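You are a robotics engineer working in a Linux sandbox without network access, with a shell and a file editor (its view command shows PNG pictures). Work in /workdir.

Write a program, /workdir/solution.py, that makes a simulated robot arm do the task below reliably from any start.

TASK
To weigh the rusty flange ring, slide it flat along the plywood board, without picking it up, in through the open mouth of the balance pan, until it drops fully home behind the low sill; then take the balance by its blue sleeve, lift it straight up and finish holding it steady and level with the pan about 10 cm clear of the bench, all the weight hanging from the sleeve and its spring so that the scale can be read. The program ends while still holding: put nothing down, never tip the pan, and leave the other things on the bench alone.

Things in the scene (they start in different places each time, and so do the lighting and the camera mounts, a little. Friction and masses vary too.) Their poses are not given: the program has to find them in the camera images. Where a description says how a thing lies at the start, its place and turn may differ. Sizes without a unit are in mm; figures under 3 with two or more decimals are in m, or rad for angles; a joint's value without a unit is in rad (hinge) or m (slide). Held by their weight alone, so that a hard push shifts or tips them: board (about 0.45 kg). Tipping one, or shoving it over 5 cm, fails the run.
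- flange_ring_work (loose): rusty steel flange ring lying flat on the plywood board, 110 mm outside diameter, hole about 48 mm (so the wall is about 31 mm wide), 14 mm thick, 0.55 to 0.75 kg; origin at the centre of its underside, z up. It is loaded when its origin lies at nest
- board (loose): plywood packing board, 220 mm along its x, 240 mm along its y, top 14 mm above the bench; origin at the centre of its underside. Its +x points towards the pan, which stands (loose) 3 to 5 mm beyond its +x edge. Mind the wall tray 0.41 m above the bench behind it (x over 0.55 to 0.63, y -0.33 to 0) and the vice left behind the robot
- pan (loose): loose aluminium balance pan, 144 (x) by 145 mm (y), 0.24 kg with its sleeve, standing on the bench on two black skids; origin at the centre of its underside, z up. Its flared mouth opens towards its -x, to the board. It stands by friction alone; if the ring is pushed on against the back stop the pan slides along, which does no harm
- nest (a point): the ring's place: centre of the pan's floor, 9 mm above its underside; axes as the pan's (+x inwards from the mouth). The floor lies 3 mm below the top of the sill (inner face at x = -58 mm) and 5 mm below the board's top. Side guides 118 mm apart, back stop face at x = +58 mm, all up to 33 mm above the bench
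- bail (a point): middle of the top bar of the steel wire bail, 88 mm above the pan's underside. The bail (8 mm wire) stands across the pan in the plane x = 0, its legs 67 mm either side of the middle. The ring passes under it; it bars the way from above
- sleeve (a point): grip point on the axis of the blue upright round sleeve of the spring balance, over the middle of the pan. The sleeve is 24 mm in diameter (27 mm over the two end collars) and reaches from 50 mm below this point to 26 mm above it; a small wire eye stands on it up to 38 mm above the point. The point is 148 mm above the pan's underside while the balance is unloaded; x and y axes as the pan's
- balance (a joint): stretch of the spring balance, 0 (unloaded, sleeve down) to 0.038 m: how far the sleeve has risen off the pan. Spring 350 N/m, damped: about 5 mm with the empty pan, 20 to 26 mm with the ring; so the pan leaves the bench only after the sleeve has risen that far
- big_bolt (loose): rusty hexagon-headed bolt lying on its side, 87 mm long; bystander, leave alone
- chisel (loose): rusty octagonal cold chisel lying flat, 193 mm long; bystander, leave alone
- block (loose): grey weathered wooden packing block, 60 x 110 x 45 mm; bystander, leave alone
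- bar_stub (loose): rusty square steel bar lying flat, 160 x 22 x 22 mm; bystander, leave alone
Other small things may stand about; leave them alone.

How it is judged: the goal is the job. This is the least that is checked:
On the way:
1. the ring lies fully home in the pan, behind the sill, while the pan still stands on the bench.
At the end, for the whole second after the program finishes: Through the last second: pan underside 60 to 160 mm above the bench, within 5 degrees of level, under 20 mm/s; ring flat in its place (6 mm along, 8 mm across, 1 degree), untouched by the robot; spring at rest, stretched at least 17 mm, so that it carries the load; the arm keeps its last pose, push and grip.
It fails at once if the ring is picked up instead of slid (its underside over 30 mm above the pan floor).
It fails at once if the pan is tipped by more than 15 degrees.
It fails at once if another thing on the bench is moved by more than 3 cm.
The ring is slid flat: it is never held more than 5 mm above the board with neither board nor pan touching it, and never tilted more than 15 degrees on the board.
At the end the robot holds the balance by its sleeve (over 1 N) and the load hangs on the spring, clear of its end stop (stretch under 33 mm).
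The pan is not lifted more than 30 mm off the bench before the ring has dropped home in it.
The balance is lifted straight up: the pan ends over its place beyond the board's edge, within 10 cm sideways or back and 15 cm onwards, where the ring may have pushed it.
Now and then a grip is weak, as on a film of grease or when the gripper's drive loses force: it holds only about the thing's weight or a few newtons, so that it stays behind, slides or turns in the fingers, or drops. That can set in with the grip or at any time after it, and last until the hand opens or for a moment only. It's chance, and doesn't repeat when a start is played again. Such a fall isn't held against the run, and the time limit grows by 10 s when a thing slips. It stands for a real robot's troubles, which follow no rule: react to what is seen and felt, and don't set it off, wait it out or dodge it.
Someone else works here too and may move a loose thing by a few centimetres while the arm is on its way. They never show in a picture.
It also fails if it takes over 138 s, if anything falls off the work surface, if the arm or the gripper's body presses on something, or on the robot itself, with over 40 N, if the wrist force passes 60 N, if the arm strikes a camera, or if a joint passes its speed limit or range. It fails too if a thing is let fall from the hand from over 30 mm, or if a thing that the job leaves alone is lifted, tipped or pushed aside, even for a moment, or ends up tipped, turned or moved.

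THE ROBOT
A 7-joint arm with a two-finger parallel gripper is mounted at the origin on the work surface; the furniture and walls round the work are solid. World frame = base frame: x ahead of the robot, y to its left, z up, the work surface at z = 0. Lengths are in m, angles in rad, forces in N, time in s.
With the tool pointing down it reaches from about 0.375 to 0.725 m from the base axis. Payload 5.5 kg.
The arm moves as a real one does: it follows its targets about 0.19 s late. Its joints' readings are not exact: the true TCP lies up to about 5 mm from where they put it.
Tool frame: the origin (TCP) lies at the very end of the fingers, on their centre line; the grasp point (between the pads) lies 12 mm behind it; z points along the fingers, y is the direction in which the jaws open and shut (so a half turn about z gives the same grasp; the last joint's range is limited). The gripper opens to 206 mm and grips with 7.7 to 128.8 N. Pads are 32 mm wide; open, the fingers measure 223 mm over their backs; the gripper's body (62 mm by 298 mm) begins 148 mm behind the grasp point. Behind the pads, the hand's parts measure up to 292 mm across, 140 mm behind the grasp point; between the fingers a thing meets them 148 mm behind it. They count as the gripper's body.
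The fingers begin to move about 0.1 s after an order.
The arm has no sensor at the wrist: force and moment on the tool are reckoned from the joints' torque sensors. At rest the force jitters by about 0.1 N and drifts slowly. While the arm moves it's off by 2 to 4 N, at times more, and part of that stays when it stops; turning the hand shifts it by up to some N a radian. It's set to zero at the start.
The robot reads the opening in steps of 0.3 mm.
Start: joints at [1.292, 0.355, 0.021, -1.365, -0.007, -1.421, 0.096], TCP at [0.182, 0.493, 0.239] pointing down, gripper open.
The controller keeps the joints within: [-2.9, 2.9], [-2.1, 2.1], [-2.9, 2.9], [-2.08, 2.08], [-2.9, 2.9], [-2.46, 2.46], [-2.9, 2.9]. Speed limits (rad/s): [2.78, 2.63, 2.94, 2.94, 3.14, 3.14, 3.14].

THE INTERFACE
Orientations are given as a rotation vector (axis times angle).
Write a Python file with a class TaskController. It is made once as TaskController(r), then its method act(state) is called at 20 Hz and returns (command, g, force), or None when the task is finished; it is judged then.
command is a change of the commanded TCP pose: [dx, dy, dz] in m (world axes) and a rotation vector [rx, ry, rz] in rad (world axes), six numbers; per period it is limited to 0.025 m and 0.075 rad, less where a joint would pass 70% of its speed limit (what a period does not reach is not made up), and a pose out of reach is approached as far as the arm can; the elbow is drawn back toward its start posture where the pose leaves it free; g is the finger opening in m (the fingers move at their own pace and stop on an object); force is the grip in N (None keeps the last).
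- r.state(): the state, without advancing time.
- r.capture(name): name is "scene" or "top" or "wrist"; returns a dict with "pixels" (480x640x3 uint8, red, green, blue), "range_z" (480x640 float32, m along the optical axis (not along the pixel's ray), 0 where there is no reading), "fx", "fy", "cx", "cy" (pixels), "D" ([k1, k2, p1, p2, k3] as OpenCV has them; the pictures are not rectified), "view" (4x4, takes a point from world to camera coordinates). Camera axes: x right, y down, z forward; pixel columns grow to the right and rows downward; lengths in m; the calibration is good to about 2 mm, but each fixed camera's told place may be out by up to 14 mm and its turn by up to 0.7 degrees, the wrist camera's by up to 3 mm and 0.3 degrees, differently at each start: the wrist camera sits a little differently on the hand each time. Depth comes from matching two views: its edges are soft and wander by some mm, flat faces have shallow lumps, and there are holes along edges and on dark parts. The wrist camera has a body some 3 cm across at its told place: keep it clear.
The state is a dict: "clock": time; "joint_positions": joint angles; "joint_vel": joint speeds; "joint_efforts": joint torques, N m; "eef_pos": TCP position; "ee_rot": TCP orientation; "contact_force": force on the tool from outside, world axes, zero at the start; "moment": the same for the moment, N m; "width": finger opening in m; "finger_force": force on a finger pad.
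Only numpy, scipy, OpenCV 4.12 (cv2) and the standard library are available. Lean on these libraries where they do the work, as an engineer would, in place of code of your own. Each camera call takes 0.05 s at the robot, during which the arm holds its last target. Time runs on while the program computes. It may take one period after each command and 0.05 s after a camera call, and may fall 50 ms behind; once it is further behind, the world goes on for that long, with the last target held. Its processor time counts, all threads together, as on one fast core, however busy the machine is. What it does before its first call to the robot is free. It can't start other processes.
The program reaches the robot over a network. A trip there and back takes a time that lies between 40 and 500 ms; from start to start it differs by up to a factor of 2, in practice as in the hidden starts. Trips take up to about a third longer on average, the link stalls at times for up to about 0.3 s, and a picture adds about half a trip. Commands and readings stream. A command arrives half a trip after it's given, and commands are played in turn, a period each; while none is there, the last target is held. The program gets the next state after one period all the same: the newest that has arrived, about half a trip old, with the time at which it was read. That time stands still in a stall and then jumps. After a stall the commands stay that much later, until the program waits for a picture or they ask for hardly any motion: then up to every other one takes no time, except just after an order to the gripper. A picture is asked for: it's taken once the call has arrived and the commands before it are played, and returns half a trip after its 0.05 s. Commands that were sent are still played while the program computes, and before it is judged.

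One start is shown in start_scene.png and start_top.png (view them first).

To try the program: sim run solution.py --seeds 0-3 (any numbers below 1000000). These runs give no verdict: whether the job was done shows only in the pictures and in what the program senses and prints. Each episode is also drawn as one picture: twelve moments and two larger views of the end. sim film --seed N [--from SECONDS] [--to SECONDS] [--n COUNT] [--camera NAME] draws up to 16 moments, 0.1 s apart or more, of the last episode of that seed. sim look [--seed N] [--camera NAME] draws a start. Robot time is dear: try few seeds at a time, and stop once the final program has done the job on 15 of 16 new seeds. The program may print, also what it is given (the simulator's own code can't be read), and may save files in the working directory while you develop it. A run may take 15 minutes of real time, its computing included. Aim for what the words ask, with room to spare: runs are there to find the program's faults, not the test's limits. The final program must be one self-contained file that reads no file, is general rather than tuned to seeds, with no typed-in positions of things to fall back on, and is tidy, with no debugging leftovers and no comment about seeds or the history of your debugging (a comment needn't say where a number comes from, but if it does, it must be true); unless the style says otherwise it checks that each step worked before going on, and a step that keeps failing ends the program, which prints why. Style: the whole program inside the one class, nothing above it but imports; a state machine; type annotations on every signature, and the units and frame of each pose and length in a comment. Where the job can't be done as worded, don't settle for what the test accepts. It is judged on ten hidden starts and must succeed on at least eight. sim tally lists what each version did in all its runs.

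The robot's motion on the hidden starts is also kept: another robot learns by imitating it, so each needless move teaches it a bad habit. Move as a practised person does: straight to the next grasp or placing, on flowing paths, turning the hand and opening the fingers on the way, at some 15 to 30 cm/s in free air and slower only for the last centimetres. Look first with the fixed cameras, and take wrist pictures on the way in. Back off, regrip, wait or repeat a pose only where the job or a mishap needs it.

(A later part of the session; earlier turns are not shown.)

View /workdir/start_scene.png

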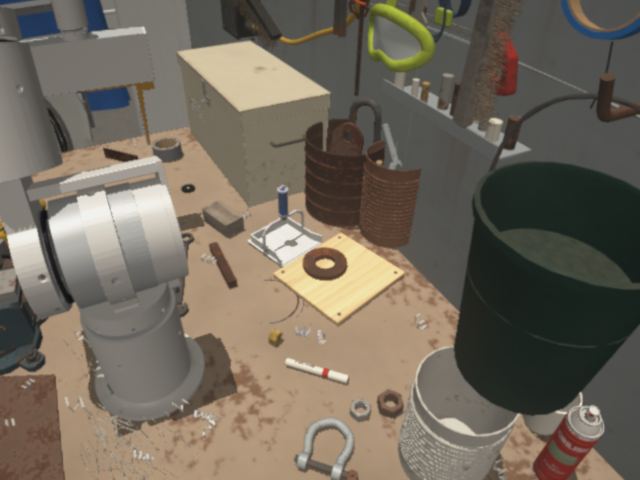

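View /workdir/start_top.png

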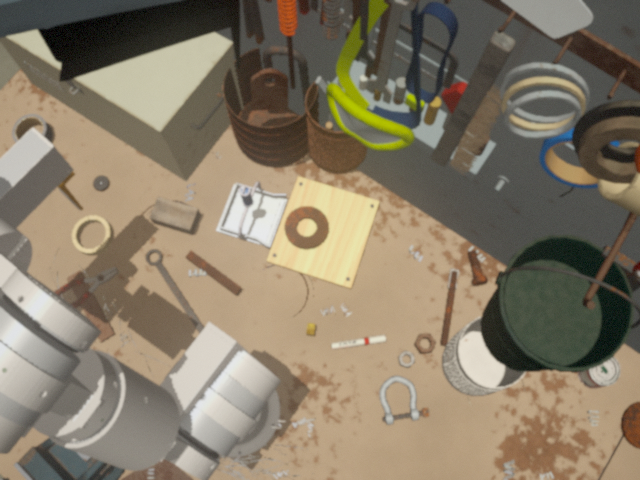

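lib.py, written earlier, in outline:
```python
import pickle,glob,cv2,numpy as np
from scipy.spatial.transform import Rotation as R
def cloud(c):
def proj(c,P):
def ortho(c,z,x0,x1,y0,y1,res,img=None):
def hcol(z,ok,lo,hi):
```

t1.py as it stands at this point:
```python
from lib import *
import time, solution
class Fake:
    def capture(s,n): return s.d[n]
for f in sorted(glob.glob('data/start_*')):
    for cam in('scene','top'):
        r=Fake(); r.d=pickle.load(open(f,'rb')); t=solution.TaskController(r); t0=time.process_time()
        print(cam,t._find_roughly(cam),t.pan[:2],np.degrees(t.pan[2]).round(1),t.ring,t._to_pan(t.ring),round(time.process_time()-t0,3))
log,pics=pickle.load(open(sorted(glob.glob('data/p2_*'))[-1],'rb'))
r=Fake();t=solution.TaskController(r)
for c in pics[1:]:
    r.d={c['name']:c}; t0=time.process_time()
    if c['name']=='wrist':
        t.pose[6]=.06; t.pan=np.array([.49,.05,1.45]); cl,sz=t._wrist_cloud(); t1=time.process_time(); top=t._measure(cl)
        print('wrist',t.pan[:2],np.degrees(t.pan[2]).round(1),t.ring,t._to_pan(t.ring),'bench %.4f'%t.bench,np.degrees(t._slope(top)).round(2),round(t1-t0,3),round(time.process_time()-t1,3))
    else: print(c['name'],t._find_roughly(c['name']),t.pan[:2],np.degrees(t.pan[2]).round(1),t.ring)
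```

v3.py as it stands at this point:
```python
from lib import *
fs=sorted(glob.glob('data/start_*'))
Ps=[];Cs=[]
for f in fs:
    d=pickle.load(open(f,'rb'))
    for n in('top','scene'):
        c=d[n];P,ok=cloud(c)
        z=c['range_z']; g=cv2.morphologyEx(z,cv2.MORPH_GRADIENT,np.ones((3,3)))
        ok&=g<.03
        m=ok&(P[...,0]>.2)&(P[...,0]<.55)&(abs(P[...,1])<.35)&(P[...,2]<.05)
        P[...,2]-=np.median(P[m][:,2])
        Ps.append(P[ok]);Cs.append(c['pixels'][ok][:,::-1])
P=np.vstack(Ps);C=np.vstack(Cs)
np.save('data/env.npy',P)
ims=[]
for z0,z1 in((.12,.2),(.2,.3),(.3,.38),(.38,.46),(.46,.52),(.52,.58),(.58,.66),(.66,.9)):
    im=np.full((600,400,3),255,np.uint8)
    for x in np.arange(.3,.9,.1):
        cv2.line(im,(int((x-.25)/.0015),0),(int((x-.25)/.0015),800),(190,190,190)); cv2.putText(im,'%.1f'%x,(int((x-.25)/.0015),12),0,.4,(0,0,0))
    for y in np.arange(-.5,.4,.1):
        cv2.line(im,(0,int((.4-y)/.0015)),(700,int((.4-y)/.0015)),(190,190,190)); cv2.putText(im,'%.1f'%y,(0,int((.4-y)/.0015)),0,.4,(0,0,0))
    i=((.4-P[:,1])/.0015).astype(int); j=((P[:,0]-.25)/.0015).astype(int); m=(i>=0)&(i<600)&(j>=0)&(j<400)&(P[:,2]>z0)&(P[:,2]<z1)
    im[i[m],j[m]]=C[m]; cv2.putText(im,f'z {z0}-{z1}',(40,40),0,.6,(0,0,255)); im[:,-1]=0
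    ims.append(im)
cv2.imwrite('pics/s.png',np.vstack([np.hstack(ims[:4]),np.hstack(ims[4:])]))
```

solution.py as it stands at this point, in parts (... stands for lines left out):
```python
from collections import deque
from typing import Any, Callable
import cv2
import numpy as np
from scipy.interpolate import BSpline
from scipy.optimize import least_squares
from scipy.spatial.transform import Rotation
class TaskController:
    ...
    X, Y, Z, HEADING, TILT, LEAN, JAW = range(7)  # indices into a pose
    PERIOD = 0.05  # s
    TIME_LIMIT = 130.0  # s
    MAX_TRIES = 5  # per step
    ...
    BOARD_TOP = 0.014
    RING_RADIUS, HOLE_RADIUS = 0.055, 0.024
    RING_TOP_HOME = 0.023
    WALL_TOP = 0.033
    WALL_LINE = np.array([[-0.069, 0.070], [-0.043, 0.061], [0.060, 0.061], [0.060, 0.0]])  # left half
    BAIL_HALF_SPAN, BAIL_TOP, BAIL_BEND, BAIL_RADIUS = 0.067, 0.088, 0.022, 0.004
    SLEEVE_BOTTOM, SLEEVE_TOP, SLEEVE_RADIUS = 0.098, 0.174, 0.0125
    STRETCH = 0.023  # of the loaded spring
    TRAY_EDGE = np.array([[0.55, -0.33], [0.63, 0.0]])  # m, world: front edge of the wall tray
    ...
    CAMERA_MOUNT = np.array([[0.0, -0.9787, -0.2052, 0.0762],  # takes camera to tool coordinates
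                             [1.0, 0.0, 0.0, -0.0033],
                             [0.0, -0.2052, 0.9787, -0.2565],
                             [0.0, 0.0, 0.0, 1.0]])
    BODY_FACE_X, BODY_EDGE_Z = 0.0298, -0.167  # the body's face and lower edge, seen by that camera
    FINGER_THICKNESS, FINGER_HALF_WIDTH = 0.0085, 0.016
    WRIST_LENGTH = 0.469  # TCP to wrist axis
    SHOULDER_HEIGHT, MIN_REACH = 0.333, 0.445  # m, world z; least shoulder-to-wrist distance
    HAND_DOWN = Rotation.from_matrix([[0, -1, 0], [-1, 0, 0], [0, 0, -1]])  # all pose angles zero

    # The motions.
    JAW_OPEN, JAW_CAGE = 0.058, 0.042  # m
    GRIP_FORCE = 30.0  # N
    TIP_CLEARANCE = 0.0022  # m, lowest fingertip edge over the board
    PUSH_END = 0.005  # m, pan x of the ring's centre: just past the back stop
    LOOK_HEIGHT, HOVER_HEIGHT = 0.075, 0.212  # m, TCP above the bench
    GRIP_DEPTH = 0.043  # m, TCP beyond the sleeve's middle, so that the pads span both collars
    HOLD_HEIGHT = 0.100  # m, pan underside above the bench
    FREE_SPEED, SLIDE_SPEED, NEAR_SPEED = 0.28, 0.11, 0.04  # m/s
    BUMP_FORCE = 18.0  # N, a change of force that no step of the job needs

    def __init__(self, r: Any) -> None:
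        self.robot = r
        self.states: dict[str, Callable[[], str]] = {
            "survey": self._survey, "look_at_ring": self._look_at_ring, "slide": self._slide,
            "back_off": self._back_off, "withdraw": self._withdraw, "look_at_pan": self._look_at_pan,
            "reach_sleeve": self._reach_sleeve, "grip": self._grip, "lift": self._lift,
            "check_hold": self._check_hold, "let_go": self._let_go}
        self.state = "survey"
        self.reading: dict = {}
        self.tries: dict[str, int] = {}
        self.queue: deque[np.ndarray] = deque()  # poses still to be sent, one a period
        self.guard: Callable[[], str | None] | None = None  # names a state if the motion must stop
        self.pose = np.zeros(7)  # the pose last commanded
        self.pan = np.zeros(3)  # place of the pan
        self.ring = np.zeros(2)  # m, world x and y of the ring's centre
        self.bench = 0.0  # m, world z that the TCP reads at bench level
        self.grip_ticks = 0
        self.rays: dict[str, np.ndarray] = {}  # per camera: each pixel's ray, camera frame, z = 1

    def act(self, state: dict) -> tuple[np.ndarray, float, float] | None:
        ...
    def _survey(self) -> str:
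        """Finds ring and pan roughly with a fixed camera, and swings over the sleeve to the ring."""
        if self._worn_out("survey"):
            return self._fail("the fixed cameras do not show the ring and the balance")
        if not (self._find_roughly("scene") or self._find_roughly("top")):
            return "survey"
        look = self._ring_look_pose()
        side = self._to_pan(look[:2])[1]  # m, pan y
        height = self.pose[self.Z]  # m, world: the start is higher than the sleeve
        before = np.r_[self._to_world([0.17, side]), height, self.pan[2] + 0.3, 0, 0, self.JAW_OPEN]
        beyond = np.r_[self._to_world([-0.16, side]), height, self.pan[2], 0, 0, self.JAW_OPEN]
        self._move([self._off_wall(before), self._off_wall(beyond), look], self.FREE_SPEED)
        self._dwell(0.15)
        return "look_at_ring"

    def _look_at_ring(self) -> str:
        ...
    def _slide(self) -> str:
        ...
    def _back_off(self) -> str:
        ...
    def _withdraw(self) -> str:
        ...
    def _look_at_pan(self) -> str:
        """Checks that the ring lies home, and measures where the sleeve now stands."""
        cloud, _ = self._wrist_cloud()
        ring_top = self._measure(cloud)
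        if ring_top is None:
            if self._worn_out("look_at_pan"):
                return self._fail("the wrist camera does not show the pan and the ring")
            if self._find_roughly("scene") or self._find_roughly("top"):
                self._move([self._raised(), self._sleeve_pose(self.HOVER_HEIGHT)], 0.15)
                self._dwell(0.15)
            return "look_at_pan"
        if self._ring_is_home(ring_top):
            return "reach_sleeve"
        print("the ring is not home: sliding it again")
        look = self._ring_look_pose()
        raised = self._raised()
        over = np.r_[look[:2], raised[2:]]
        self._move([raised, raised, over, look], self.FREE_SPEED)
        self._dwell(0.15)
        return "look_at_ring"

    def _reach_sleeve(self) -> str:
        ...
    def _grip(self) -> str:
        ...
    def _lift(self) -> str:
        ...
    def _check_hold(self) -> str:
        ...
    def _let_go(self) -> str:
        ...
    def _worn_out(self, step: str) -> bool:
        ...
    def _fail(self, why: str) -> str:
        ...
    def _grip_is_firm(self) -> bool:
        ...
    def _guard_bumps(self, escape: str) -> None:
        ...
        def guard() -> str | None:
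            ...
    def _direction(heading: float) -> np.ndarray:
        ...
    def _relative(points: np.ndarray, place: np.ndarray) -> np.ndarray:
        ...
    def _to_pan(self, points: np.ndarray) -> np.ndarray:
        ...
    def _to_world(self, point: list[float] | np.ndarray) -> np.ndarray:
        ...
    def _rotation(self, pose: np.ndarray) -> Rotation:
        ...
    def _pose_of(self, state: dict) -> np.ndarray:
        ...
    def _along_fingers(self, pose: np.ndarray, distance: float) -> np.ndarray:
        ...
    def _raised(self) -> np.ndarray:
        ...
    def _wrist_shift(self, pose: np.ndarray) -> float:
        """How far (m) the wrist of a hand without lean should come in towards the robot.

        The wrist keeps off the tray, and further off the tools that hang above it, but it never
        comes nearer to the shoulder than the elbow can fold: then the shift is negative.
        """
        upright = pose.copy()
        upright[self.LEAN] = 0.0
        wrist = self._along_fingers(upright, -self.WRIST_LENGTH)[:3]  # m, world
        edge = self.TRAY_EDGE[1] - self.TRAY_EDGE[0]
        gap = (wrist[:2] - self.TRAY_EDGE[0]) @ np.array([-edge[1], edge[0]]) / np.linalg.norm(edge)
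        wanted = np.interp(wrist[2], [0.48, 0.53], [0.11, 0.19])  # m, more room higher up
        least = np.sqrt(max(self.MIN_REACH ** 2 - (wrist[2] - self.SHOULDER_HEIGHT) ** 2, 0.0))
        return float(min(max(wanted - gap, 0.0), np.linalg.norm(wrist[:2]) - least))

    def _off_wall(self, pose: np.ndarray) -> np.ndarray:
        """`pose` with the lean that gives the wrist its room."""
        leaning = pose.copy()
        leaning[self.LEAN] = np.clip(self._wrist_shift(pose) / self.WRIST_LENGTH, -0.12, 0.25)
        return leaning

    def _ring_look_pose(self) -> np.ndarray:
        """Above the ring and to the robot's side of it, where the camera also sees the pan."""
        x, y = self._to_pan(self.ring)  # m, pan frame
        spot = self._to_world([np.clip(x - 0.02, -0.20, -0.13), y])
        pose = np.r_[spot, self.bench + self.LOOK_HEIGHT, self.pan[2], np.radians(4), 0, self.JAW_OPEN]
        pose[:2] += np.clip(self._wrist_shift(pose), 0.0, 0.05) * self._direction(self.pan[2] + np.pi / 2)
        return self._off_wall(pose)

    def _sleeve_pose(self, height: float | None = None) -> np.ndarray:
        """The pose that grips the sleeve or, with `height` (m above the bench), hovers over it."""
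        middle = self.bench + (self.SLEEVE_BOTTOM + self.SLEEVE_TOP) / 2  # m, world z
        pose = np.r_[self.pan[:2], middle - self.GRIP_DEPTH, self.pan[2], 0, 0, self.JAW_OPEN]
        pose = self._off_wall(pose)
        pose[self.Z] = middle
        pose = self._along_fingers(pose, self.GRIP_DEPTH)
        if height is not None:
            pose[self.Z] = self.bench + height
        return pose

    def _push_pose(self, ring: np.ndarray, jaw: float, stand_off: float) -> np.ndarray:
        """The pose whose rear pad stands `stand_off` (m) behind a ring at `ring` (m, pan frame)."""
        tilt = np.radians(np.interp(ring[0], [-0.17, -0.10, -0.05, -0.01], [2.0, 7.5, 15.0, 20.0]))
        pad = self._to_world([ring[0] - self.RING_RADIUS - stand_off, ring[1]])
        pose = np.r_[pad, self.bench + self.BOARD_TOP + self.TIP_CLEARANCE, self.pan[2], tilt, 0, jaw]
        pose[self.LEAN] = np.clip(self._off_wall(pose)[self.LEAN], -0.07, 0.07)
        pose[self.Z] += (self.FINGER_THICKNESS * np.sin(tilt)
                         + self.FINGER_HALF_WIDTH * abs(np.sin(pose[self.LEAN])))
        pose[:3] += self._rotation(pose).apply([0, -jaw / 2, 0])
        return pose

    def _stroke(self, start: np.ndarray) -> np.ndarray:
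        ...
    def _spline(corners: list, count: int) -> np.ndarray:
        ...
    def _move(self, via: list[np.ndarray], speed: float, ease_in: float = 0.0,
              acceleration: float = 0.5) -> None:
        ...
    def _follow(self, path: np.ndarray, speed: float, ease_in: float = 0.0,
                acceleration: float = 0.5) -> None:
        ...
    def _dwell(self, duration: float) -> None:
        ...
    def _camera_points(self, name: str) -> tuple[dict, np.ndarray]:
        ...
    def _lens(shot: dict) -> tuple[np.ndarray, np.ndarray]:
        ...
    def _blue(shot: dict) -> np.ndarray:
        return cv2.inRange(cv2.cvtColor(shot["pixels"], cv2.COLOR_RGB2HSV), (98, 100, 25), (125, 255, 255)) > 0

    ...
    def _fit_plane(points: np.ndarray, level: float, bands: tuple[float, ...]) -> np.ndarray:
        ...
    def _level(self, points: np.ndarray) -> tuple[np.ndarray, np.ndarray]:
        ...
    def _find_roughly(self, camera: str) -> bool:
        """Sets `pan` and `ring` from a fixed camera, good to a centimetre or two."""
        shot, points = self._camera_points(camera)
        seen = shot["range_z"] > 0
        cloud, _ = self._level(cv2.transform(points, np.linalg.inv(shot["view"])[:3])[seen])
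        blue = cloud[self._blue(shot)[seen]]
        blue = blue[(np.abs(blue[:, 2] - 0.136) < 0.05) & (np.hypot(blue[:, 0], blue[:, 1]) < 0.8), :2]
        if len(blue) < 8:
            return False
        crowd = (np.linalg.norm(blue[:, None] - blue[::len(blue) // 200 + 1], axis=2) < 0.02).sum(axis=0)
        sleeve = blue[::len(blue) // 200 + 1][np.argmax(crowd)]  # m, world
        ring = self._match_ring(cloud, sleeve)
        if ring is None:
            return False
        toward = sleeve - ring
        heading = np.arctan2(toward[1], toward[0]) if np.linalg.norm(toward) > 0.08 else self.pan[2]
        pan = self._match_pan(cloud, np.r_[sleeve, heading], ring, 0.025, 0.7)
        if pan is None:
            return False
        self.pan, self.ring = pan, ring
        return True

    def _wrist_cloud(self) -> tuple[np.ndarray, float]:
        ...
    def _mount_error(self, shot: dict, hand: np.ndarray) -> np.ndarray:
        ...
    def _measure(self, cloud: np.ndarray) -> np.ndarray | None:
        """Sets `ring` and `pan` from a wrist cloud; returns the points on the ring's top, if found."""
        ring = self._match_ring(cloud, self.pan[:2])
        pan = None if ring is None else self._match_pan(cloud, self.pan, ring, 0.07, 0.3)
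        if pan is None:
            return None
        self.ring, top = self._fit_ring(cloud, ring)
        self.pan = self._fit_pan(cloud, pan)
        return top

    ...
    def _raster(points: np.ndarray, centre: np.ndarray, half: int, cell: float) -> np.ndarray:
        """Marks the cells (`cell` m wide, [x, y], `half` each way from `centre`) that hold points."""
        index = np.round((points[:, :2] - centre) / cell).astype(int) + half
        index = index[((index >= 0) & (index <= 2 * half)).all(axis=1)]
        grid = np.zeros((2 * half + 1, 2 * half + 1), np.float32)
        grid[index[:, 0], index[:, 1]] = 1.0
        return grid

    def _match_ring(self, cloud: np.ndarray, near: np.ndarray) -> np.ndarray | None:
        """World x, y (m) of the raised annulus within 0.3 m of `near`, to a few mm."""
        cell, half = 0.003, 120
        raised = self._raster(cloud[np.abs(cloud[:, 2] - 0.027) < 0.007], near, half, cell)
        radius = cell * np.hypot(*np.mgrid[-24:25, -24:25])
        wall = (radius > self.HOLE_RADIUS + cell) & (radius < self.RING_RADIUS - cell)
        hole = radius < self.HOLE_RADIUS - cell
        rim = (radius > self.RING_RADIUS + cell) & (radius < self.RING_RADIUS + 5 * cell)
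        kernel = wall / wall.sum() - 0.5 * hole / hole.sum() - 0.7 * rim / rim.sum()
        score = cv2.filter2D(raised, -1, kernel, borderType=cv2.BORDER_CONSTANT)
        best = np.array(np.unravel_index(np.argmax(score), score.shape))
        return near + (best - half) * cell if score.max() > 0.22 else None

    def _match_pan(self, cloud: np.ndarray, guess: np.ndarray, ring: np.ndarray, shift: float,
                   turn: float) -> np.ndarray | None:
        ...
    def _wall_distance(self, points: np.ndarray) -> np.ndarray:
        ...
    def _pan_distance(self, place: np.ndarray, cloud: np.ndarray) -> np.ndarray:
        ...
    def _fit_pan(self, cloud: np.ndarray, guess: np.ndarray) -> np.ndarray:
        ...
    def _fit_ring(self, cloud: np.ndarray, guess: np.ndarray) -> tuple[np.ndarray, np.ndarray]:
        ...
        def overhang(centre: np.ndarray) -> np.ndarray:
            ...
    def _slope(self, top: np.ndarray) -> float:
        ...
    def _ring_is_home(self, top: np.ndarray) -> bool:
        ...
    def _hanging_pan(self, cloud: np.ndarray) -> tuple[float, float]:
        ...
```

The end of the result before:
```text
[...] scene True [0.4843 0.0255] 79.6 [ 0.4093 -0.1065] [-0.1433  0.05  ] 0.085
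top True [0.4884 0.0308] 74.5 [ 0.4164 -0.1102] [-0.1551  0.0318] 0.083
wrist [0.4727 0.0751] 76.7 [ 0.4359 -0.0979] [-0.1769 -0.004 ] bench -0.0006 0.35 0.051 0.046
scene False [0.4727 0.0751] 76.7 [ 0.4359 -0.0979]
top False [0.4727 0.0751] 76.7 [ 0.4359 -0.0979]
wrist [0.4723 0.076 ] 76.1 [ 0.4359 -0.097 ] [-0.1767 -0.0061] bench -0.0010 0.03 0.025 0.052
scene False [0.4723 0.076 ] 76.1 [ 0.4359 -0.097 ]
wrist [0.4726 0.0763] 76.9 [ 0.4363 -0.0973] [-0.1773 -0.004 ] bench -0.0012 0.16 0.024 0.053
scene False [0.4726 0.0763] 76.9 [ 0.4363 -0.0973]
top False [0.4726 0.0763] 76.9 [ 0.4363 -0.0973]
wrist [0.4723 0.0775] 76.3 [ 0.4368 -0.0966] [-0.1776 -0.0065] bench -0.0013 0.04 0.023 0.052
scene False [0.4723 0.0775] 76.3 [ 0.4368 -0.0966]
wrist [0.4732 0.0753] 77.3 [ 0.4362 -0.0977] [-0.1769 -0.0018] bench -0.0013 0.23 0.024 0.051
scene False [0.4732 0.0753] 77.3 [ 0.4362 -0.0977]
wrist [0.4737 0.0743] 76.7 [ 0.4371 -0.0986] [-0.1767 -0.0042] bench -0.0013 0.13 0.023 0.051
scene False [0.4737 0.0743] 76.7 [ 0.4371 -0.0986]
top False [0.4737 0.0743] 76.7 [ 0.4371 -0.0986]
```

```bash
cd /workdir; cat > t2.py <<'E'
from lib import *
import solution
class Fake:
    def capture(s,n): return s.d[n]
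ims=[]
for cam in('scene','top'):
  row=[]
  for f in sorted(glob.glob('data/start_*')):
    r=Fake(); r.d=pickle.load(open(f,'rb')); t=solution.TaskController(r)
    shot,p=t._camera_points(cam); seen=shot['range_z']>0
    cl,pl=t._level(cv2.transform(p,np.linalg.inv(shot['view'])[:3])[seen]); b=cl[t._blue(shot)[seen]]; b=b[(abs(b[:,2]-.136)<.05)&(np.hypot(b[:,0],b[:,1])<.8)]
    print(cam,pl,len(b),np.median(b,0),b.std(0))
    g=t._raster(cl[abs(cl[:,2]-.027)<.007],np.array([.45,-.02]),100,.003); g=cv2.cvtColor((g*255).astype(np.uint8),cv2.COLOR_GRAY2BGR); g[t._raster(b,np.array([.45,-.02]),100,.003)>0]=(255,0,0)
    row.append(cv2.resize(g,None,fx=1.5,fy=1.5))
  ims.append(np.hstack(row))
cv2.imwrite('pics/f.png',np.vstack(ims))
E
python3 t2.py
```

View /workdir/pics/f.png

```text
scene [ 0.0012 -0.0039 -0.0046] 121 [0.447  0.041  0.1284] [0.0068 0.0047 0.0178]
scene [-0.0013  0.0109 -0.0046] 113 [ 0.4977 -0.0312  0.1287] [0.0044 0.0041 0.0168]
scene [ 0.0001  0.0074 -0.0012] 141 [0.4704 0.0732 0.1348] [0.0055 0.005  0.0173]
scene [-0.008   0.0107  0.0129] 0 [nan nan nan] [nan nan nan]
scene [-0.007  -0.0009  0.0043] 2 [0.4604 0.0699 0.1701] [0.0025 0.0029 0.0013]
scene [-0.0046 -0.0038 -0.0017] 147 [0.48   0.0306 0.1348] [0.0091 0.0057 0.0186]
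top [-0.0048 -0.0053  0.016 ] 43 [0.444  0.0281 0.1208] [0.3235 0.1183 0.0283]
top [0.0002 0.0039 0.0144] 42 [ 0.5082 -0.0421  0.1294] [0.3037 0.1312 0.0194]
top [-0.0021  0.0076 -0.0058] 40 [0.4561 0.094  0.1185] [0.1241 0.0424 0.0151]
top [-0.0025  0.0007  0.0082] 46 [0.4787 0.0697 0.1274] [0.1024 0.0343 0.0239]
top [-0.0032  0.0009 -0.0146] 41 [0.4474 0.054  0.1469] [0.2049 0.0748 0.0146]
top [ 0.0004  0.0001 -0.0121] 27 [0.4825 0.0296 0.1213] [0.2024 0.0741 0.0161]
numpy/_core/fromnumeric.py:3860: RuntimeWarning: Mean of empty slice.
  return _methods._mean(a, axis=axis, dtype=dtype,
numpy/_core/_methods.py:136: RuntimeWarning: invalid value encountered in divide
  ret = um.true_divide(
numpy/_core/_methods.py:222: RuntimeWarning: Degrees of freedom <= 0 for slice
  ret = _var(a, axis=axis, dtype=dtype, out=out, ddof=ddof,
numpy/_core/_methods.py:180: RuntimeWarning: invalid value encountered in divide
  arrmean = um.true_divide(arrmean, div, out=arrmean,
numpy/_core/_methods.py:211: RuntimeWarning: invalid value encountered in divide
  ret = um.true_divide(
```

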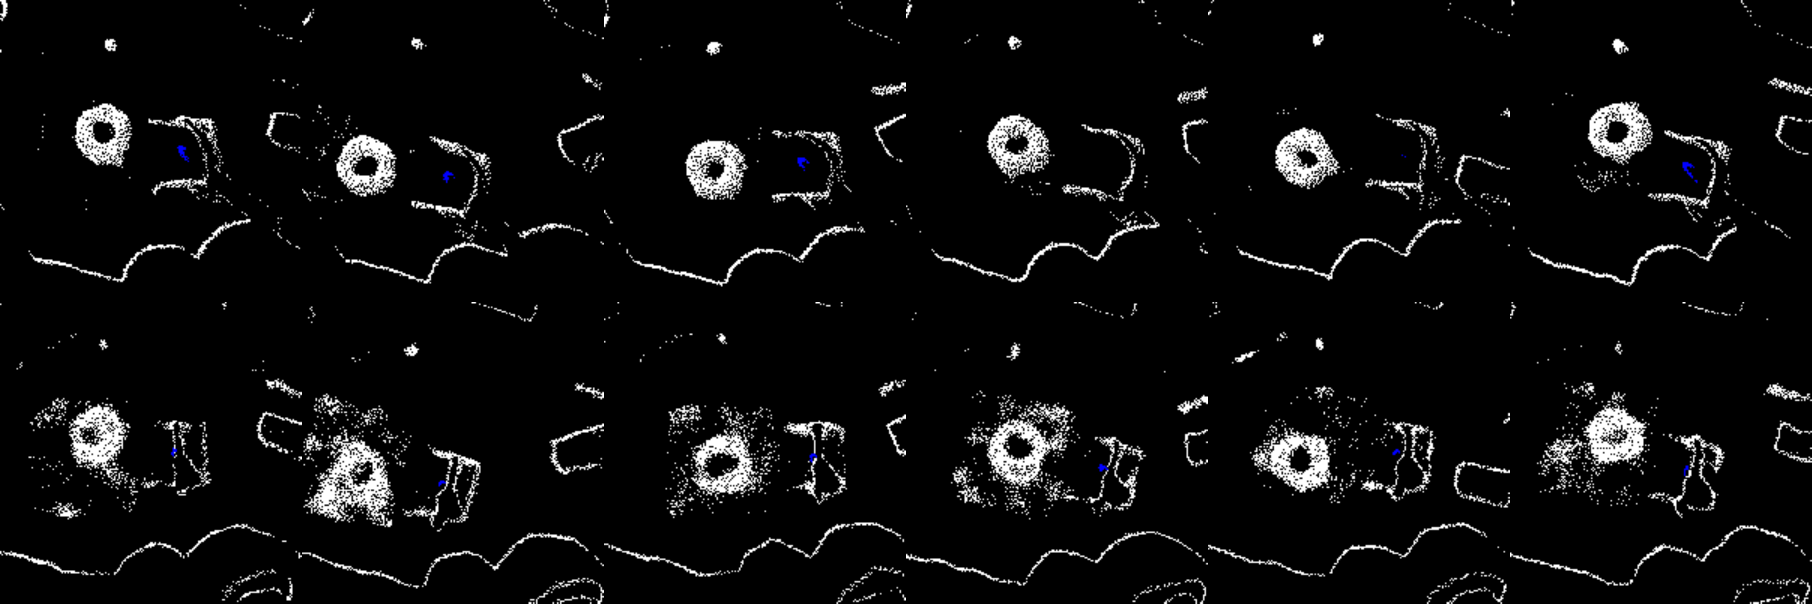

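```bash
cd /workdir; cat > t3.py <<'E'
from lib import *
for f in sorted(glob.glob('data/start_*')):
    c=pickle.load(open(f,'rb'))['scene']; P,ok=cloud(c); m=ok&(abs(P[...,2]-.135)<.025)&(abs(P[...,0]-.47)<.08)&(abs(P[...,1]-.03)<.1)
    h=cv2.cvtColor(c['pixels'],cv2.COLOR_RGB2HSV)[m]; print(len(h),np.percentile(h,[10,50,90],axis=0).T.ravel())
log,pics=pickle.load(open(sorted(glob.glob('data/p2_*'))[-1],'rb'))
for c in pics[1:]:
  if c['name']=='wrist':
    P,ok=cloud(c); m=ok&(abs(P[...,2]-.135)<.025)&(abs(P[...,0]-.47)<.03)&(abs(P[...,1]-.075)<.03); H=cv2.cvtColor(c['pixels'],cv2.COLOR_RGB2HSV)
    if m.sum():print('w',m.sum(),np.percentile(H[m],[10,50,90],axis=0).T.ravel(),'pad',H[310,270],H[310,385])
E
python3 t3.py
sed -i 's/(98, 100, 25), (125, 255, 255)/(98, 50, 20), (128, 255, 255)/' solution.py; OMP_NUM_THREADS=1 python3 t1.py | head -12
cat > clear.py <<'E'
# offline: plan the nominal motion for sampled starts; clearances of a box/capsule arm model
from lib import *
import solution, sys
from scipy.spatial import cKDTree
T=solution.TaskController
D=[.333,.0998,.4583,-.0827,.3654,-.0638,.4692]
OFF=[[0,0,0],[0,D[1],0],[0,0,D[2]],[0,D[3],0],[0,0,D[4]],[0,D[5],0],[0,0,D[6]]]
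def rot(a,t):
    c,s=np.cos(t),np.sin(t)
    return np.array([[c,-s,0],[s,c,0],[0,0,1]]) if a=='z' else np.array([[c,0,s],[0,1,0],[-s,0,c]])
def fk(q):
    r=np.eye(3);p=np.array([0,0,D[0]]);ax=[];org=[]
    for i,(a,s) in enumerate(zip('zyzyzyz',[1,1,1,-1,1,-1,1])):
        r=r@rot(a,s*q[i]); ax.append(s*r[:,2 if a=='z' else 1]); org.append(p); p=p+r@OFF[i]
    ax=np.array(ax);org=np.array(org)
    return p,r@np.diag([-1,-1,1]),np.vstack([np.cross(ax,p-org).T,ax.T]),org
Q0=np.array([1.292,0.355,0.021,-1.365,-0.007,-1.421,0.096])
def ik(q,p,r):
    for k in range(2):
        a,b,J,_=fk(q); e=np.r_[p-a,R.from_matrix(r@b.T).as_rotvec()]; Ji=np.linalg.pinv(J)
        q=q+Ji@e+(np.eye(7)-Ji@J)@(Q0-q)*.02
    return q
E=np.load('data/env.npy'); E=E[(E[:,2]>.12)&(E[:,2]<.9)&((E[:,0]>.55)|((E[:,1]<-.38)&(E[:,0]>.15))|((E[:,2]>.38)&(E[:,0]>.45))|((E[:,1]>.27)&(E[:,0]>.44)))]
k,i,n=np.unique(np.round(E/.01).astype(int),axis=0,return_index=True,return_counts=True); E=E[i[n>=4]]; tree=cKDTree(E)
def box(P,lo,hi):
    d=np.maximum(np.array(lo)-P,P-np.array(hi)); return (np.linalg.norm(np.maximum(d,0),axis=1)+np.minimum(d.max(1),0)).min()
def hand(P,g):
    P=np.c_[P[:,0],abs(P[:,1]),P[:,2]]
    return min(box(P,[-.031,-.149,-.29],[.031,.149,-.16]),box(P,[-.028,g/2,-.16],[.028,g/2+.043,-.152]),box(P,[.061,-.015,-.272],[.091,.015,-.242]))
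def fing(P,g):
    P=np.c_[P[:,0],abs(P[:,1]),P[:,2]]
    return min(box(P,[-.016,g/2,-.05],[.016,g/2+.0095,0]),box(P,[-.016,g/2,-.1],[.016,g/2+.0115,-.05]),box(P,[-.016,g/2,-.152],[.016,g/2+.013,-.1]))
th=np.linspace(0,6.28,16); S=np.array([[.0135*np.cos(a),.0135*np.sin(a),z] for a in th for z in np.linspace(.098,.174,12)]+[[0,y,.186] for y in(-.006,0,.006)]+[[x,y,.09] for x in(-.004,.004) for y in np.linspace(-.06,.06,13)])
class Rb:
    def state(s): return {'contact_force':np.zeros(3)}
def run(pan,rel,verbose=False):
    t=T(Rb()); t.pan=np.array(pan); t.ring=t._to_world(rel); t.pose=np.array([.1817,.4922,.2381,np.radians(159.7),0,0,.206]); t._find_roughly=lambda c:True
    q=Q0.copy(); out={}; Sw=R.from_euler('z',pan[2]).apply(S)+[*pan[:2],0]; ring=t.ring.copy()
    for name in('survey','slide','withdraw','reach_sleeve','lift'):
        t.states[name](); m=dict(env=9,arm=9,body=9,fing=9,q4=0,qd=0,n=len(t.queue),lean=0)
        while t.queue:
            t.pose=p=t.queue.popleft(); r=t._rotation(p).as_matrix(); qn=ik(q,p[:3],r); m['qd']=max(m['qd'],abs(qn-q).max()*20); q=qn; m['q4']=max(m['q4'],abs(q[3])); m['lean']=max(m['lean'],abs(np.degrees(p[5])))
            if len(t.queue)%2: continue
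            org=fk(q)[3]; near=E[tree.query_ball_point(p[:3]-r[:,2]*.22,.26)]
            if len(near): m['env']=min(m['env'],hand((near-p[:3])@r,p[6]))
            for a,b,rad in((org[6],org[6]+r[:,2]*.18,.036),(org[6],org[5],.052),(org[4],org[5],.055)):
                m['arm']=min(m['arm'],tree.query(np.linspace(a,b,8))[0].min()-rad)
            if name!='lift': L=(Sw-p[:3])@r; m['body']=min(m['body'],hand(L,p[6])); m['fing']=min(m['fing'],fing(L,p[6]))
        out[name]=m
    print('pan',np.round(pan[:2],3),round(np.degrees(pan[2])),'ring',ring.round(3),rel)
    for n,m in out.items(): print('   %-13s env %4.0f arm %4.0f body %4.0f fing %4.0f q4 %.2f qd %.2f lean %4.1f t %.2f'%(n,*[min(m[k]*1e3,999) for k in('env','arm','body','fing')],m['q4'],m['qd'],m['lean'],m['n']*.05))
for x,y,h,rel in[(.472,.076,76,[-.177,-.005]),(.515,-.035,76,[-.165,-.025]),(.52,.025,78,[-.2,0]),(.42,.1,90,[-.22,-.03]),(.44,.155,84,[-.17,.05]),(.46,.165,76,[-.19,-.04]),(.45,.055,90,[-.22,-.055]),(.47,.1,82,[-.17,-.055]),(.45,.035,92,[-.16,.05]),(.49,-.02,85,[-.2,-.05])]:
    run([x,y,np.radians(h)],rel)
E
OMP_NUM_THREADS=1 python3 clear.py
```

```text
130 [ 13.9 108.  110.   29.8 123.  148.   79.   83.  166.8]
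105 [108.  109.  110.   56.2 125.  149.   85.   88.  104. ]
130 [106.  107.  107.  100.  124.5 148.   90.   99.  111. ]
128 [111.  112.  113.   47.7  73.5  81.3  96.7 103.  107.3]
130 [109.  110.  117.1  24.   70.   84.   85.9  93.  158.5]
156 [108.  108.  118.   29.5 122.  152.5  69.   75.  115.5]
w 314 [107.  109.  130.    5.  131.  190.   37.   42.  140.7] pad [20 11 68] [15  8 68]
w 1683 [107. 108. 111. 113. 184. 209.  35.  45.  47.] pad [15  7 70] [30  4 71]
w 1565 [107. 108. 111. 114. 183. 206.  36.  46.  48.] pad [30  8 68] [ 0  7 69]
w 380 [107.  109.  128.    6.  127.  185.   43.   48.  151.1] pad [15  7 77] [ 0  3 78]
w 114 [108.3 113.  135.    4.   29.   97.7  48.3  73.  184.7] pad [30 10 77] [30  7 78]
scene True [0.4532 0.0472] 93.9 [ 0.4142 -0.1148] [-0.159   0.0499] 0.083
top True [0.4529 0.03  ] 90.3 [ 0.4169 -0.129 ] [-0.1588  0.0368] 0.074
scene False [0. 0.] 0.0 [0. 0.] [0. 0.] 0.08
top True [ 0.5172 -0.0396] 75.4 [ 0.4932 -0.2046] [-0.1657 -0.0184] 0.081
scene True [0.4782 0.0715] 90.9 [ 0.4872 -0.0995] [-0.1711 -0.0062] 0.074
top True [0.4578 0.0976] 90.1 [ 0.4728 -0.0854] [-0.183  -0.0148] 0.074
scene True [0.4743 0.0704] 76.0 [ 0.4353 -0.1006] [-0.1754 -0.0036] 0.077
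top True [0.4894 0.0769] 78.1 [ 0.4414 -0.1001] [-0.1831  0.0105] 0.078
scene True [0.4557 0.0499] 84.0 [ 0.4647 -0.1271] [-0.1751 -0.0273] 0.085
top False [0. 0.] 0.0 [0. 0.] [0. 0.] 0.061
scene True [0.4868 0.0281] 78.7 [ 0.4118 -0.1069] [-0.147   0.0472] 0.088
top False [0. 0.] 0.0 [0. 0.] [0. 0.] 0.068
pan [0.472 0.076] 76 ring [ 0.434 -0.097] [-0.177, -0.005]
   survey        env   28 arm   -0 body   84 fing   49 q4 1.79 qd 0.60 lean  0.2 t 3.95
   slide         env   87 arm  -13 body   15 fing    8 q4 1.83 qd 0.29 lean  0.0 t 3.55
   withdraw      env   46 arm  -14 body   22 fing    8 q4 1.82 qd 1.08 lean  2.3 t 1.70
   reach_sleeve  env   55 arm   73 body   66 fing   15 q4 1.68 qd 0.45 lean  2.3 t 1.15
   lift          env   51 arm   73 body  999 fing  999 q4 1.68 qd 0.37 lean  2.3 t 1.85
pan [ 0.515 -0.035] 76 ring [ 0.499 -0.201] [-0.165, -0.025]
   survey        env    3 arm    6 body   78 fing   51 q4 1.75 qd 0.63 lean  7.5 t 4.25
   slide         env   75 arm  -30 body   15 fing    8 q4 1.74 qd 0.43 lean  7.3 t 3.65
   withdraw      env   28 arm  -34 body   21 fing    8 q4 1.67 qd 1.23 lean 10.6 t 1.70
   reach_sleeve  env   30 arm   15 body   66 fing   15 q4 1.75 qd 0.46 lean 10.6 t 1.15
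   lift          env   25 arm   14 body  999 fing  999 q4 1.75 qd 0.38 lean 10.6 t 1.85
pan [0.52  0.025] 78 ring [ 0.478 -0.171] [-0.2, 0]
   survey        env   11 arm   -1 body   91 fing   59 q4 1.78 qd 0.63 lean  4.1 t 4.05
   slide         env   65 arm  -41 body   15 fing    8 q4 1.77 qd 0.36 lean  4.1 t 3.95
   withdraw      env   28 arm  -45 body   21 fing    8 q4 1.70 qd 1.20 lean  9.4 t 1.70
   reach_sleeve  env   30 arm   43 body   65 fing   16 q4 1.72 qd 0.45 lean  9.4 t 1.15
   lift          env   24 arm   43 body  999 fing  999 q4 1.72 qd 0.37 lean  9.4 t 1.85
pan [0.42 0.1 ] 90 ring [ 0.45 -0.12] [-0.22, -0.03]
   survey        env   38 arm    3 body   86 fing   49 q4 1.80 qd 0.65 lean  0.2 t 3.65
   slide         env  109 arm  -42 body   15 fing    8 q4 1.87 qd 0.26 lean  0.2 t 4.20
   withdraw      env   50 arm    1 body   22 fing    8 q4 1.87 qd 1.14 lean  0.0 t 1.70
   reach_sleeve  env   64 arm  109 body   66 fing   16 q4 1.78 qd 0.47 lean  0.0 t 1.15
   lift          env   62 arm  109 body  999 fing  999 q4 1.78 qd 0.38 lean  0.0 t 1.85
pan [0.44  0.155] 84 ring [ 0.373 -0.009] [-0.17, 0.05]
   survey        env   86 arm   52 body   78 fing   58 q4 1.88 qd 0.71 lean  2.5 t 3.55
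   slide         env  112 arm   37 body   15 fing    8 q4 1.92 qd 0.28 lean  4.0 t 3.65
   withdraw      env   69 arm   27 body   22 fing    8 q4 1.86 qd 1.04 lean  0.3 t 1.70
   reach_sleeve  env   10 arm  144 body   66 fing   16 q4 1.68 qd 0.45 lean  0.0 t 1.15
   lift          env   10 arm  144 body  999 fing  999 q4 1.68 qd 0.37 lean  0.0 t 1.85
pan [0.46  0.165] 76 ring [ 0.453 -0.029] [-0.19, -0.04]
   survey        env   40 arm   20 body   86 fing   48 q4 1.80 qd 0.61 lean  0.2 t 3.85
   slide         env   87 arm    4 body   15 fing    8 q4 1.87 qd 0.28 lean  2.6 t 3.80
   withdraw      env   66 arm   39 body   22 fing    8 q4 1.84 qd 0.98 lean  2.3 t 1.70
   reach_sleeve  env   -6 arm  124 body   66 fing   16 q4 1.61 qd 0.44 lean  0.0 t 1.15
   lift          env   -6 arm  124 body  999 fing  999 q4 1.61 qd 0.36 lean  0.0 t 1.85
pan [0.45  0.055] 90 ring [ 0.505 -0.165] [-0.22, -0.055]
   survey        env    7 arm   -4 body   86 fing   48 q4 1.78 qd 0.66 lean  7.5 t 3.90
   slide         env   84 arm  -47 body   15 fing    8 q4 1.78 qd 0.38 lean  7.5 t 4.40
   withdraw      env   30 arm  -31 body   22 fing    8 q4 1.76 qd 1.07 lean  2.0 t 1.70
   reach_sleeve  env   38 arm   57 body   66 fing   15 q4 1.72 qd 0.46 lean  0.3 t 1.15
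   lift          env   34 arm   57 body  999 fing  999 q4 1.72 qd 0.38 lean  0.3 t 1.85
pan [0.47 0.1 ] 82 ring [ 0.501 -0.076] [-0.17, -0.055]
   survey        env   14 arm    7 body   79 fing   49 q4 1.80 qd 0.62 lean  4.6 t 3.85
   slide         env   92 arm  -36 body   15 fing    8 q4 1.80 qd 0.38 lean  4.6 t 3.85
   withdraw      env   41 arm  -16 body   22 fing    8 q4 1.80 qd 1.04 lean  1.3 t 1.70
   reach_sleeve  env   50 arm   90 body   66 fing   16 q4 1.67 qd 0.45 lean  1.3 t 1.15
   lift          env   46 arm   90 body  999 fing  999 q4 1.67 qd 0.37 lean  1.3 t 1.85
pan [0.45  0.035] 92 ring [ 0.406 -0.127] [-0.16, 0.05]
   survey        env   42 arm   -0 body   78 fing   66 q4 1.79 qd 0.75 lean  0.1 t 3.75
   slide         env  104 arm  -28 body   14 fing    8 q4 1.82 qd 0.26 lean  0.1 t 3.60
   withdraw      env   28 arm  -42 body   21 fing    8 q4 1.72 qd 1.09 lean  3.6 t 1.70
   reach_sleeve  env   30 arm   45 body   66 fing   16 q4 1.74 qd 0.46 lean  0.8 t 1.15
   lift          env   26 arm   45 body  999 fing  999 q4 1.74 qd 0.38 lean  0.8 t 1.85
pan [ 0.49 -0.02] 85 ring [ 0.522 -0.224] [-0.2, -0.05]
   survey        env    4 arm    6 body   87 fing   48 q4 1.73 qd 0.66 lean 11.4 t 4.20
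   slide         env   68 arm  -43 body   15 fing    8 q4 1.73 qd 0.55 lean 11.4 t 4.15
   withdraw      env   27 arm  -36 body   22 fing    8 q4 1.68 qd 1.17 lean  7.4 t 1.70
   reach_sleeve  env   29 arm   21 body   65 fing   16 q4 1.76 qd 0.46 lean  7.2 t 1.15
   lift          env   24 arm   21 body  999 fing  999 q4 1.76 qd 0.38 lean  7.2 t 1.85
```

```bash
cd /workdir; python3 - <<'E'
import re
s=open('solution.py').read()
def rep(a,b):
    global s
    assert s.count(a)==1,a
    s=s.replace(a,b)
rep('''        blue = cloud[self._blue(shot)[seen]]
        blue = blue[(np.abs(blue[:, 2] - 0.136) < 0.05) & (np.hypot(blue[:, 0], blue[:, 1]) < 0.8), :2]
        if len(blue) < 8:
            return False
        crowd = (np.linalg.norm(blue[:, None] - blue[::len(blue) // 200 + 1], axis=2) < 0.02).sum(axis=0)
        sleeve = blue[::len(blue) // 200 + 1][np.argmax(crowd)]  # m, world
        ring = self._match_ring(cloud, sleeve)
        if ring is None:
            return False
''','''        ring = self._match_ring(cloud, np.zeros(2), self.MAX_REACH)
        if ring is None:
            return False
        blue = cloud[self._blue(shot)[seen]]
        blue = blue[(blue[:, 2] > self.SLEEVE_BOTTOM) & (blue[:, 2] < self.SLEEVE_TOP), :2]
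        blue = blue[np.linalg.norm(blue - ring, axis=1) < 0.29]
        if len(blue) < 8:
            return False
        sleeve = np.median(blue, axis=0)  # m, world
''')
rep('''near: np.ndarray) -> np.ndarray | None:
        """World x, y (m) of the raised annulus within 0.3 m of `near`, to a few mm."""
        cell, half = 0.003, 120
''','''near: np.ndarray, within: float) -> np.ndarray | None:
        """World x, y (m) of the raised annulus `within` (m) of `near` (m, world), to a few mm."""
        cell = 0.003
        half = round(within / cell)
''')
rep("self._match_ring(cloud, self.pan[:2])","self._match_ring(cloud, self.pan[:2], 0.36)")
rep("    HAND_DOWN =","    MAX_REACH = 0.725  # m from the base axis\n    HAND_DOWN =")
rep("[0.11, 0.19])","[0.165, 0.195])")
rep("[self.LEAN], -0.07, 0.07)","[self.LEAN], -0.07, 0.13)")
rep('''        pose[:3] += self._rotation(pose).apply([0, -jaw / 2, 0])''','''        pose[self.Z] -= np.interp(ring[0] - stand_off, [-0.012, -0.003], [0.0, 0.002])  # sill is lower
        pose[:3] += self._rotation(pose).apply([0, -jaw / 2, 0])''')
rep('''        pose = np.r_[spot, self.bench + self.LOOK_HEIGHT, self.pan[2], np.radians(4), 0, self.JAW_OPEN]
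        pose[:2] += np.clip(self._wrist_shift(pose), 0.0, 0.05) * self._direction(self.pan[2] + np.pi / 2)
        return self._off_wall(pose)
''','''        return self._drawn_in(np.r_[spot, self.bench + self.LOOK_HEIGHT, self.pan[2], 0.07, 0, self.JAW_OPEN])
''')
rep('''    def _ring_look_pose(self)''','''    def _drawn_in(self, pose: np.ndarray) -> np.ndarray:
        """A free-air `pose` with room for the wrist, made partly by bringing the whole hand in."""
        shift = np.clip(0.6 * self._wrist_shift(pose), 0.0, 0.05)  # m
        return self._off_wall(np.r_[pose[:2] + shift * self._direction(self.pan[2] + np.pi / 2), pose[2:]])

    def _ring_look_pose(self)''')
rep('''        height = self.pose[self.Z]  # m, world: the start is higher than the sleeve
''','''        height = self.bench + self.HOVER_HEIGHT + 0.012  # m, world z
''')
rep("self._move([self._off_wall(before), self._off_wall(beyond), look]","self._move([self._drawn_in(before), self._drawn_in(beyond), look]")
rep('''        pose = np.r_[self.pan[:2], middle - self.GRIP_DEPTH, self.pan[2], 0, 0, self.JAW_OPEN]
        pose = self._off_wall(pose)
''','''        # The sleeve is round, so the long body can lie square to the arm, clear of what stands behind.
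        heading = np.pi / 2 + 1.2 * np.arctan2(self.pan[1], self.pan[0])
        pose = self._off_wall(np.r_[self.pan[:2], middle - self.GRIP_DEPTH, heading, 0, 0, self.JAW_OPEN])
''')
rep("GRIP_DEPTH = 0.043","GRIP_DEPTH = 0.038")
open('solution.py','w').write(s)
E
OMP_NUM_THREADS=1 python3 t1.py; sed -i 's/^for x,y,h,rel in\[/for x,y,h,rel in[(.485,.17,84,[-.22,.03]),/' clear.py; OMP_NUM_THREADS=1 python3 clear.py
python3 -c "
import numpy as np
E=np.load('data/env.npy');g=E[(E[:,0]>.45)&(E[:,0]<.53)&(E[:,1]>-.21)&(E[:,1]<0)&(E[:,2]>.4)];print(np.percentile(g,[.5,2,10,50],axis=0))"
```

```text
scene True [0.4534 0.0483] 95.3 [ 0.414 -0.117] [-0.1609  0.0546] 0.092
top True [0.4526 0.0291] 89.6 [ 0.414 -0.129] [-0.1584  0.0375] 0.089
scene True [ 0.5039 -0.0336] 75.2 [ 0.48  -0.195] [-0.1621 -0.0181] 0.09
top True [ 0.5161 -0.0397] 74.9 [ 0.492 -0.201] [-0.162  -0.0188] 0.093
scene True [0.4765 0.0734] 89.3 [ 0.486 -0.102] [-0.1752 -0.0116] 0.083
top True [0.4591 0.0963] 89.9 [ 0.474 -0.087] [-0.1833 -0.0151] 0.08
scene True [0.475  0.0717] 75.7 [ 0.435 -0.102] [-0.1782 -0.0042] 0.079
top True [0.491  0.0778] 74.4 [ 0.441 -0.099] [-0.1837  0.0005] 0.08
scene True [0.4549 0.0491] 84.5 [ 0.462 -0.129] [-0.1766 -0.0242] 0.084
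top True [0.46   0.0606] 83.7 [ 0.465 -0.135] [-0.1938 -0.0266] 0.083
scene True [0.486 0.028] 80.3 [ 0.411 -0.105] [-0.1437  0.0515] 0.084
top True [0.489  0.0325] 76.3 [ 0.417 -0.111] [-0.1564  0.036 ] 0.082
wrist [0.4727 0.0751] 76.7 [ 0.4359 -0.0979] [-0.1769 -0.004 ] bench -0.0006 0.35 0.051 0.046
scene True [0.4744 0.0713] 75.7 [ 0.438 -0.099]
top False [0.4744 0.0713] 75.7 [ 0.438 -0.099]
wrist [0.4723 0.076 ] 76.1 [ 0.4359 -0.097 ] [-0.1767 -0.0061] bench -0.0010 0.03 0.024 0.049
scene True [0.4715 0.0707] 76.6 [ 0.438 -0.099]
wrist [0.4726 0.0763] 76.9 [ 0.4363 -0.0973] [-0.1773 -0.004 ] bench -0.0012 0.16 0.024 0.048
scene True [0.4747 0.0695] 76.6 [ 0.438 -0.099]
top False [0.4747 0.0695] 76.6 [ 0.438 -0.099]
wrist [0.4723 0.0775] 76.3 [ 0.4368 -0.0966] [-0.1776 -0.0065] bench -0.0013 0.04 0.023 0.054
scene True [0.4713 0.0696] 72.9 [ 0.435 -0.099]
wrist [0.4732 0.0753] 77.3 [ 0.4362 -0.0977] [-0.1769 -0.0018] bench -0.0013 0.23 0.022 0.05
scene True [0.4726 0.0687] 75.3 [ 0.435 -0.099]
wrist [0.4737 0.0743] 76.7 [ 0.4371 -0.0986] [-0.1767 -0.0042] bench -0.0013 0.13 0.023 0.049
scene True [0.4732 0.0703] 75.2 [ 0.435 -0.099]
top False [0.4732 0.0703] 75.2 [ 0.435 -0.099]
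pan [0.485 0.17 ] 84 ring [ 0.432 -0.046] [-0.22, 0.03]
   survey        env   53 arm   26 body   86 fing   40 q4 1.82 qd 0.62 lean  0.8 t 3.60
   slide         env   78 arm    5 body   15 fing    9 q4 1.84 qd 0.26 lean  2.1 t 4.15
   withdraw      env   51 arm    9 body   20 fing    9 q4 1.79 qd 0.63 lean  3.3 t 1.80
   reach_sleeve  env   24 arm  111 body   69 fing   16 q4 1.61 qd 0.44 lean  1.7 t 1.15
   lift          env   24 arm  111 body  999 fing  999 q4 1.61 qd 0.37 lean  1.7 t 1.85
pan [0.472 0.076] 76 ring [ 0.434 -0.097] [-0.177, -0.005]
   survey        env   37 arm    5 body   84 fing   36 q4 1.81 qd 0.65 lean  1.3 t 3.90
   slide         env   87 arm  -13 body   15 fing    9 q4 1.83 qd 0.33 lean  1.3 t 3.55
   withdraw      env   33 arm  -14 body   20 fing    9 q4 1.82 qd 0.68 lean  2.9 t 1.80
   reach_sleeve  env   41 arm   69 body   69 fing   16 q4 1.71 qd 0.45 lean  2.9 t 1.15
   lift          env   31 arm   69 body  999 fing  999 q4 1.71 qd 0.38 lean  2.9 t 1.85
pan [ 0.515 -0.035] 76 ring [ 0.499 -0.201] [-0.165, -0.025]
   survey        env   23 arm    9 body   79 fing   55 q4 1.76 qd 0.67 lean  7.9 t 4.15
   slide         env   73 arm  -16 body   17 fing    8 q4 1.77 qd 0.29 lean  7.9 t 3.60
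   withdraw      env   29 arm  -14 body   23 fing    8 q4 1.76 qd 0.96 lean 11.2 t 1.70
   reach_sleeve  env   31 arm   15 body   70 fing   16 q4 1.77 qd 0.45 lean 11.2 t 1.15
   lift          env   21 arm   12 body  999 fing  999 q4 1.77 qd 0.38 lean 11.2 t 1.85
pan [0.52  0.025] 78 ring [ 0.478 -0.171] [-0.2, 0]
   survey        env   26 arm    4 body   92 fing   58 q4 1.79 qd 0.67 lean  4.7 t 4.00
   slide         env   83 arm  -11 body   17 fing    8 q4 1.80 qd 0.26 lean  7.4 t 3.95
   withdraw      env   31 arm  -27 body   22 fing    8 q4 1.79 qd 0.82 lean 10.0 t 1.70
   reach_sleeve  env   35 arm   35 body   69 fing   16 q4 1.74 qd 0.45 lean 10.0 t 1.15
   lift          env   25 arm   35 body  999 fing  999 q4 1.74 qd 0.38 lean 10.0 t 1.85
pan [0.42 0.1 ] 90 ring [ 0.45 -0.12] [-0.22, -0.03]
   survey        env   35 arm    6 body   86 fing   36 q4 1.81 qd 0.67 lean  2.6 t 3.65
   slide         env  113 arm  -13 body   15 fing    9 q4 1.87 qd 0.27 lean  4.9 t 4.20
   withdraw      env   42 arm   -0 body   18 fing    9 q4 1.87 qd 0.82 lean  0.4 t 1.75
   reach_sleeve  env   47 arm  109 body   70 fing   16 q4 1.78 qd 0.46 lean  0.0 t 1.15
   lift          env   39 arm  109 body  999 fing  999 q4 1.78 qd 0.39 lean  0.0 t 1.85
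pan [0.44  0.155] 84 ring [ 0.373 -0.009] [-0.17, 0.05]
   survey        env   91 arm   52 body   78 fing   45 q4 1.88 qd 0.75 lean  2.5 t 3.50
   slide         env  112 arm   37 body   15 fing    9 q4 1.92 qd 0.28 lean  4.0 t 3.65
   withdraw      env   51 arm   16 body   20 fing    9 q4 1.86 qd 0.63 lean  0.3 t 1.80
   reach_sleeve  env   67 arm  144 body   69 fing   16 q4 1.70 qd 0.45 lean  0.0 t 1.15
   lift          env   67 arm  144 body  999 fing  999 q4 1.70 qd 0.38 lean  0.0 t 1.85
pan [0.46  0.165] 76 ring [ 0.453 -0.029] [-0.19, -0.04]
   survey        env   52 arm   25 body   86 fing   36 q4 1.81 qd 0.61 lean  1.4 t 3.80
   slide         env   87 arm    6 body   15 fing    8 q4 1.87 qd 0.29 lean  2.6 t 3.80
   withdraw      env   52 arm   24 body   20 fing    9 q4 1.85 qd 0.62 lean  2.3 t 1.90
   reach_sleeve  env   46 arm  124 body   69 fing   12 q4 1.64 qd 0.44 lean  0.0 t 1.15
   lift          env   46 arm  124 body  999 fing  999 q4 1.64 qd 0.37 lean  0.0 t 1.85
pan [0.45  0.055] 90 ring [ 0.505 -0.165] [-0.22, -0.055]
   survey        env   22 arm    1 body   86 fing   36 q4 1.79 qd 0.70 lean  8.2 t 3.85
   slide         env   84 arm  -34 body   16 fing    8 q4 1.83 qd 0.28 lean  8.2 t 4.35
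   withdraw      env   30 arm  -18 body   21 fing    9 q4 1.82 qd 0.87 lean  4.0 t 1.70
   reach_sleeve  env   39 arm   59 body   70 fing   16 q4 1.74 qd 0.45 lean  0.9 t 1.15
   lift          env   32 arm   59 body  999 fing  999 q4 1.74 qd 0.38 lean  0.9 t 1.85
pan [0.47 0.1 ] 82 ring [ 0.501 -0.076] [-0.17, -0.055]
   survey        env   30 arm   11 body   79 fing   36 q4 1.82 qd 0.65 lean  5.2 t 3.80
   slide         env   93 arm   -9 body   15 fing    9 q4 1.82 qd 0.24 lean  7.4 t 3.85
   withdraw      env   40 arm  -11 body   18 fing    9 q4 1.81 qd 0.68 lean  2.4 t 1.75
   reach_sleeve  env   42 arm   87 body   69 fing   16 q4 1.69 qd 0.45 lean  1.9 t 1.15
   lift          env   33 arm   87 body  999 fing  999 q4 1.69 qd 0.38 lean  1.9 t 1.85
pan [0.45  0.035] 92 ring [ 0.406 -0.127] [-0.16, 0.05]
   survey        env   43 arm    4 body   79 fing   52 q4 1.80 qd 0.75 lean  1.1 t 3.75
   slide         env  108 arm  -13 body   16 fing    8 q4 1.82 qd 0.27 lean  5.6 t 3.60
   withdraw      env   28 arm  -22 body   21 fing    8 q4 1.81 qd 1.04 lean  5.9 t 1.70
   reach_sleeve  env   30 arm   47 body   70 fing   16 q4 1.75 qd 0.45 lean  1.4 t 1.15
   lift          env   21 arm   47 body  999 fing  999 q4 1.75 qd 0.38 lean  1.4 t 1.85
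pan [ 0.49 -0.02] 85 ring [ 0.522 -0.224] [-0.2, -0.05]
   survey        env   17 arm   11 body   87 fing   40 q4 1.75 qd 0.70 lean 12.0 t 4.10
   slide         env   69 arm  -21 body   17 fing    8 q4 1.78 qd 0.45 lean 12.0 t 4.10
   withdraw      env   27 arm  -14 body   23 fing    8 q4 1.77 qd 1.15 lean  8.8 t 1.70
   reach_sleeve  env   29 arm   25 body   70 fing   16 q4 1.77 qd 0.45 lean  7.8 t 1.15
   lift          env   19 arm   25 body  999 fing  999 q4 1.77 qd 0.38 lean  7.8 t 1.85
[[ 0.48098662 -0.19790257  0.53657542]
 [ 0.48260231 -0.19016551  0.54072231]
 [ 0.48592098 -0.17675597  0.5498889 ]
 [ 0.49534925 -0.13253476  0.58272969]]
```

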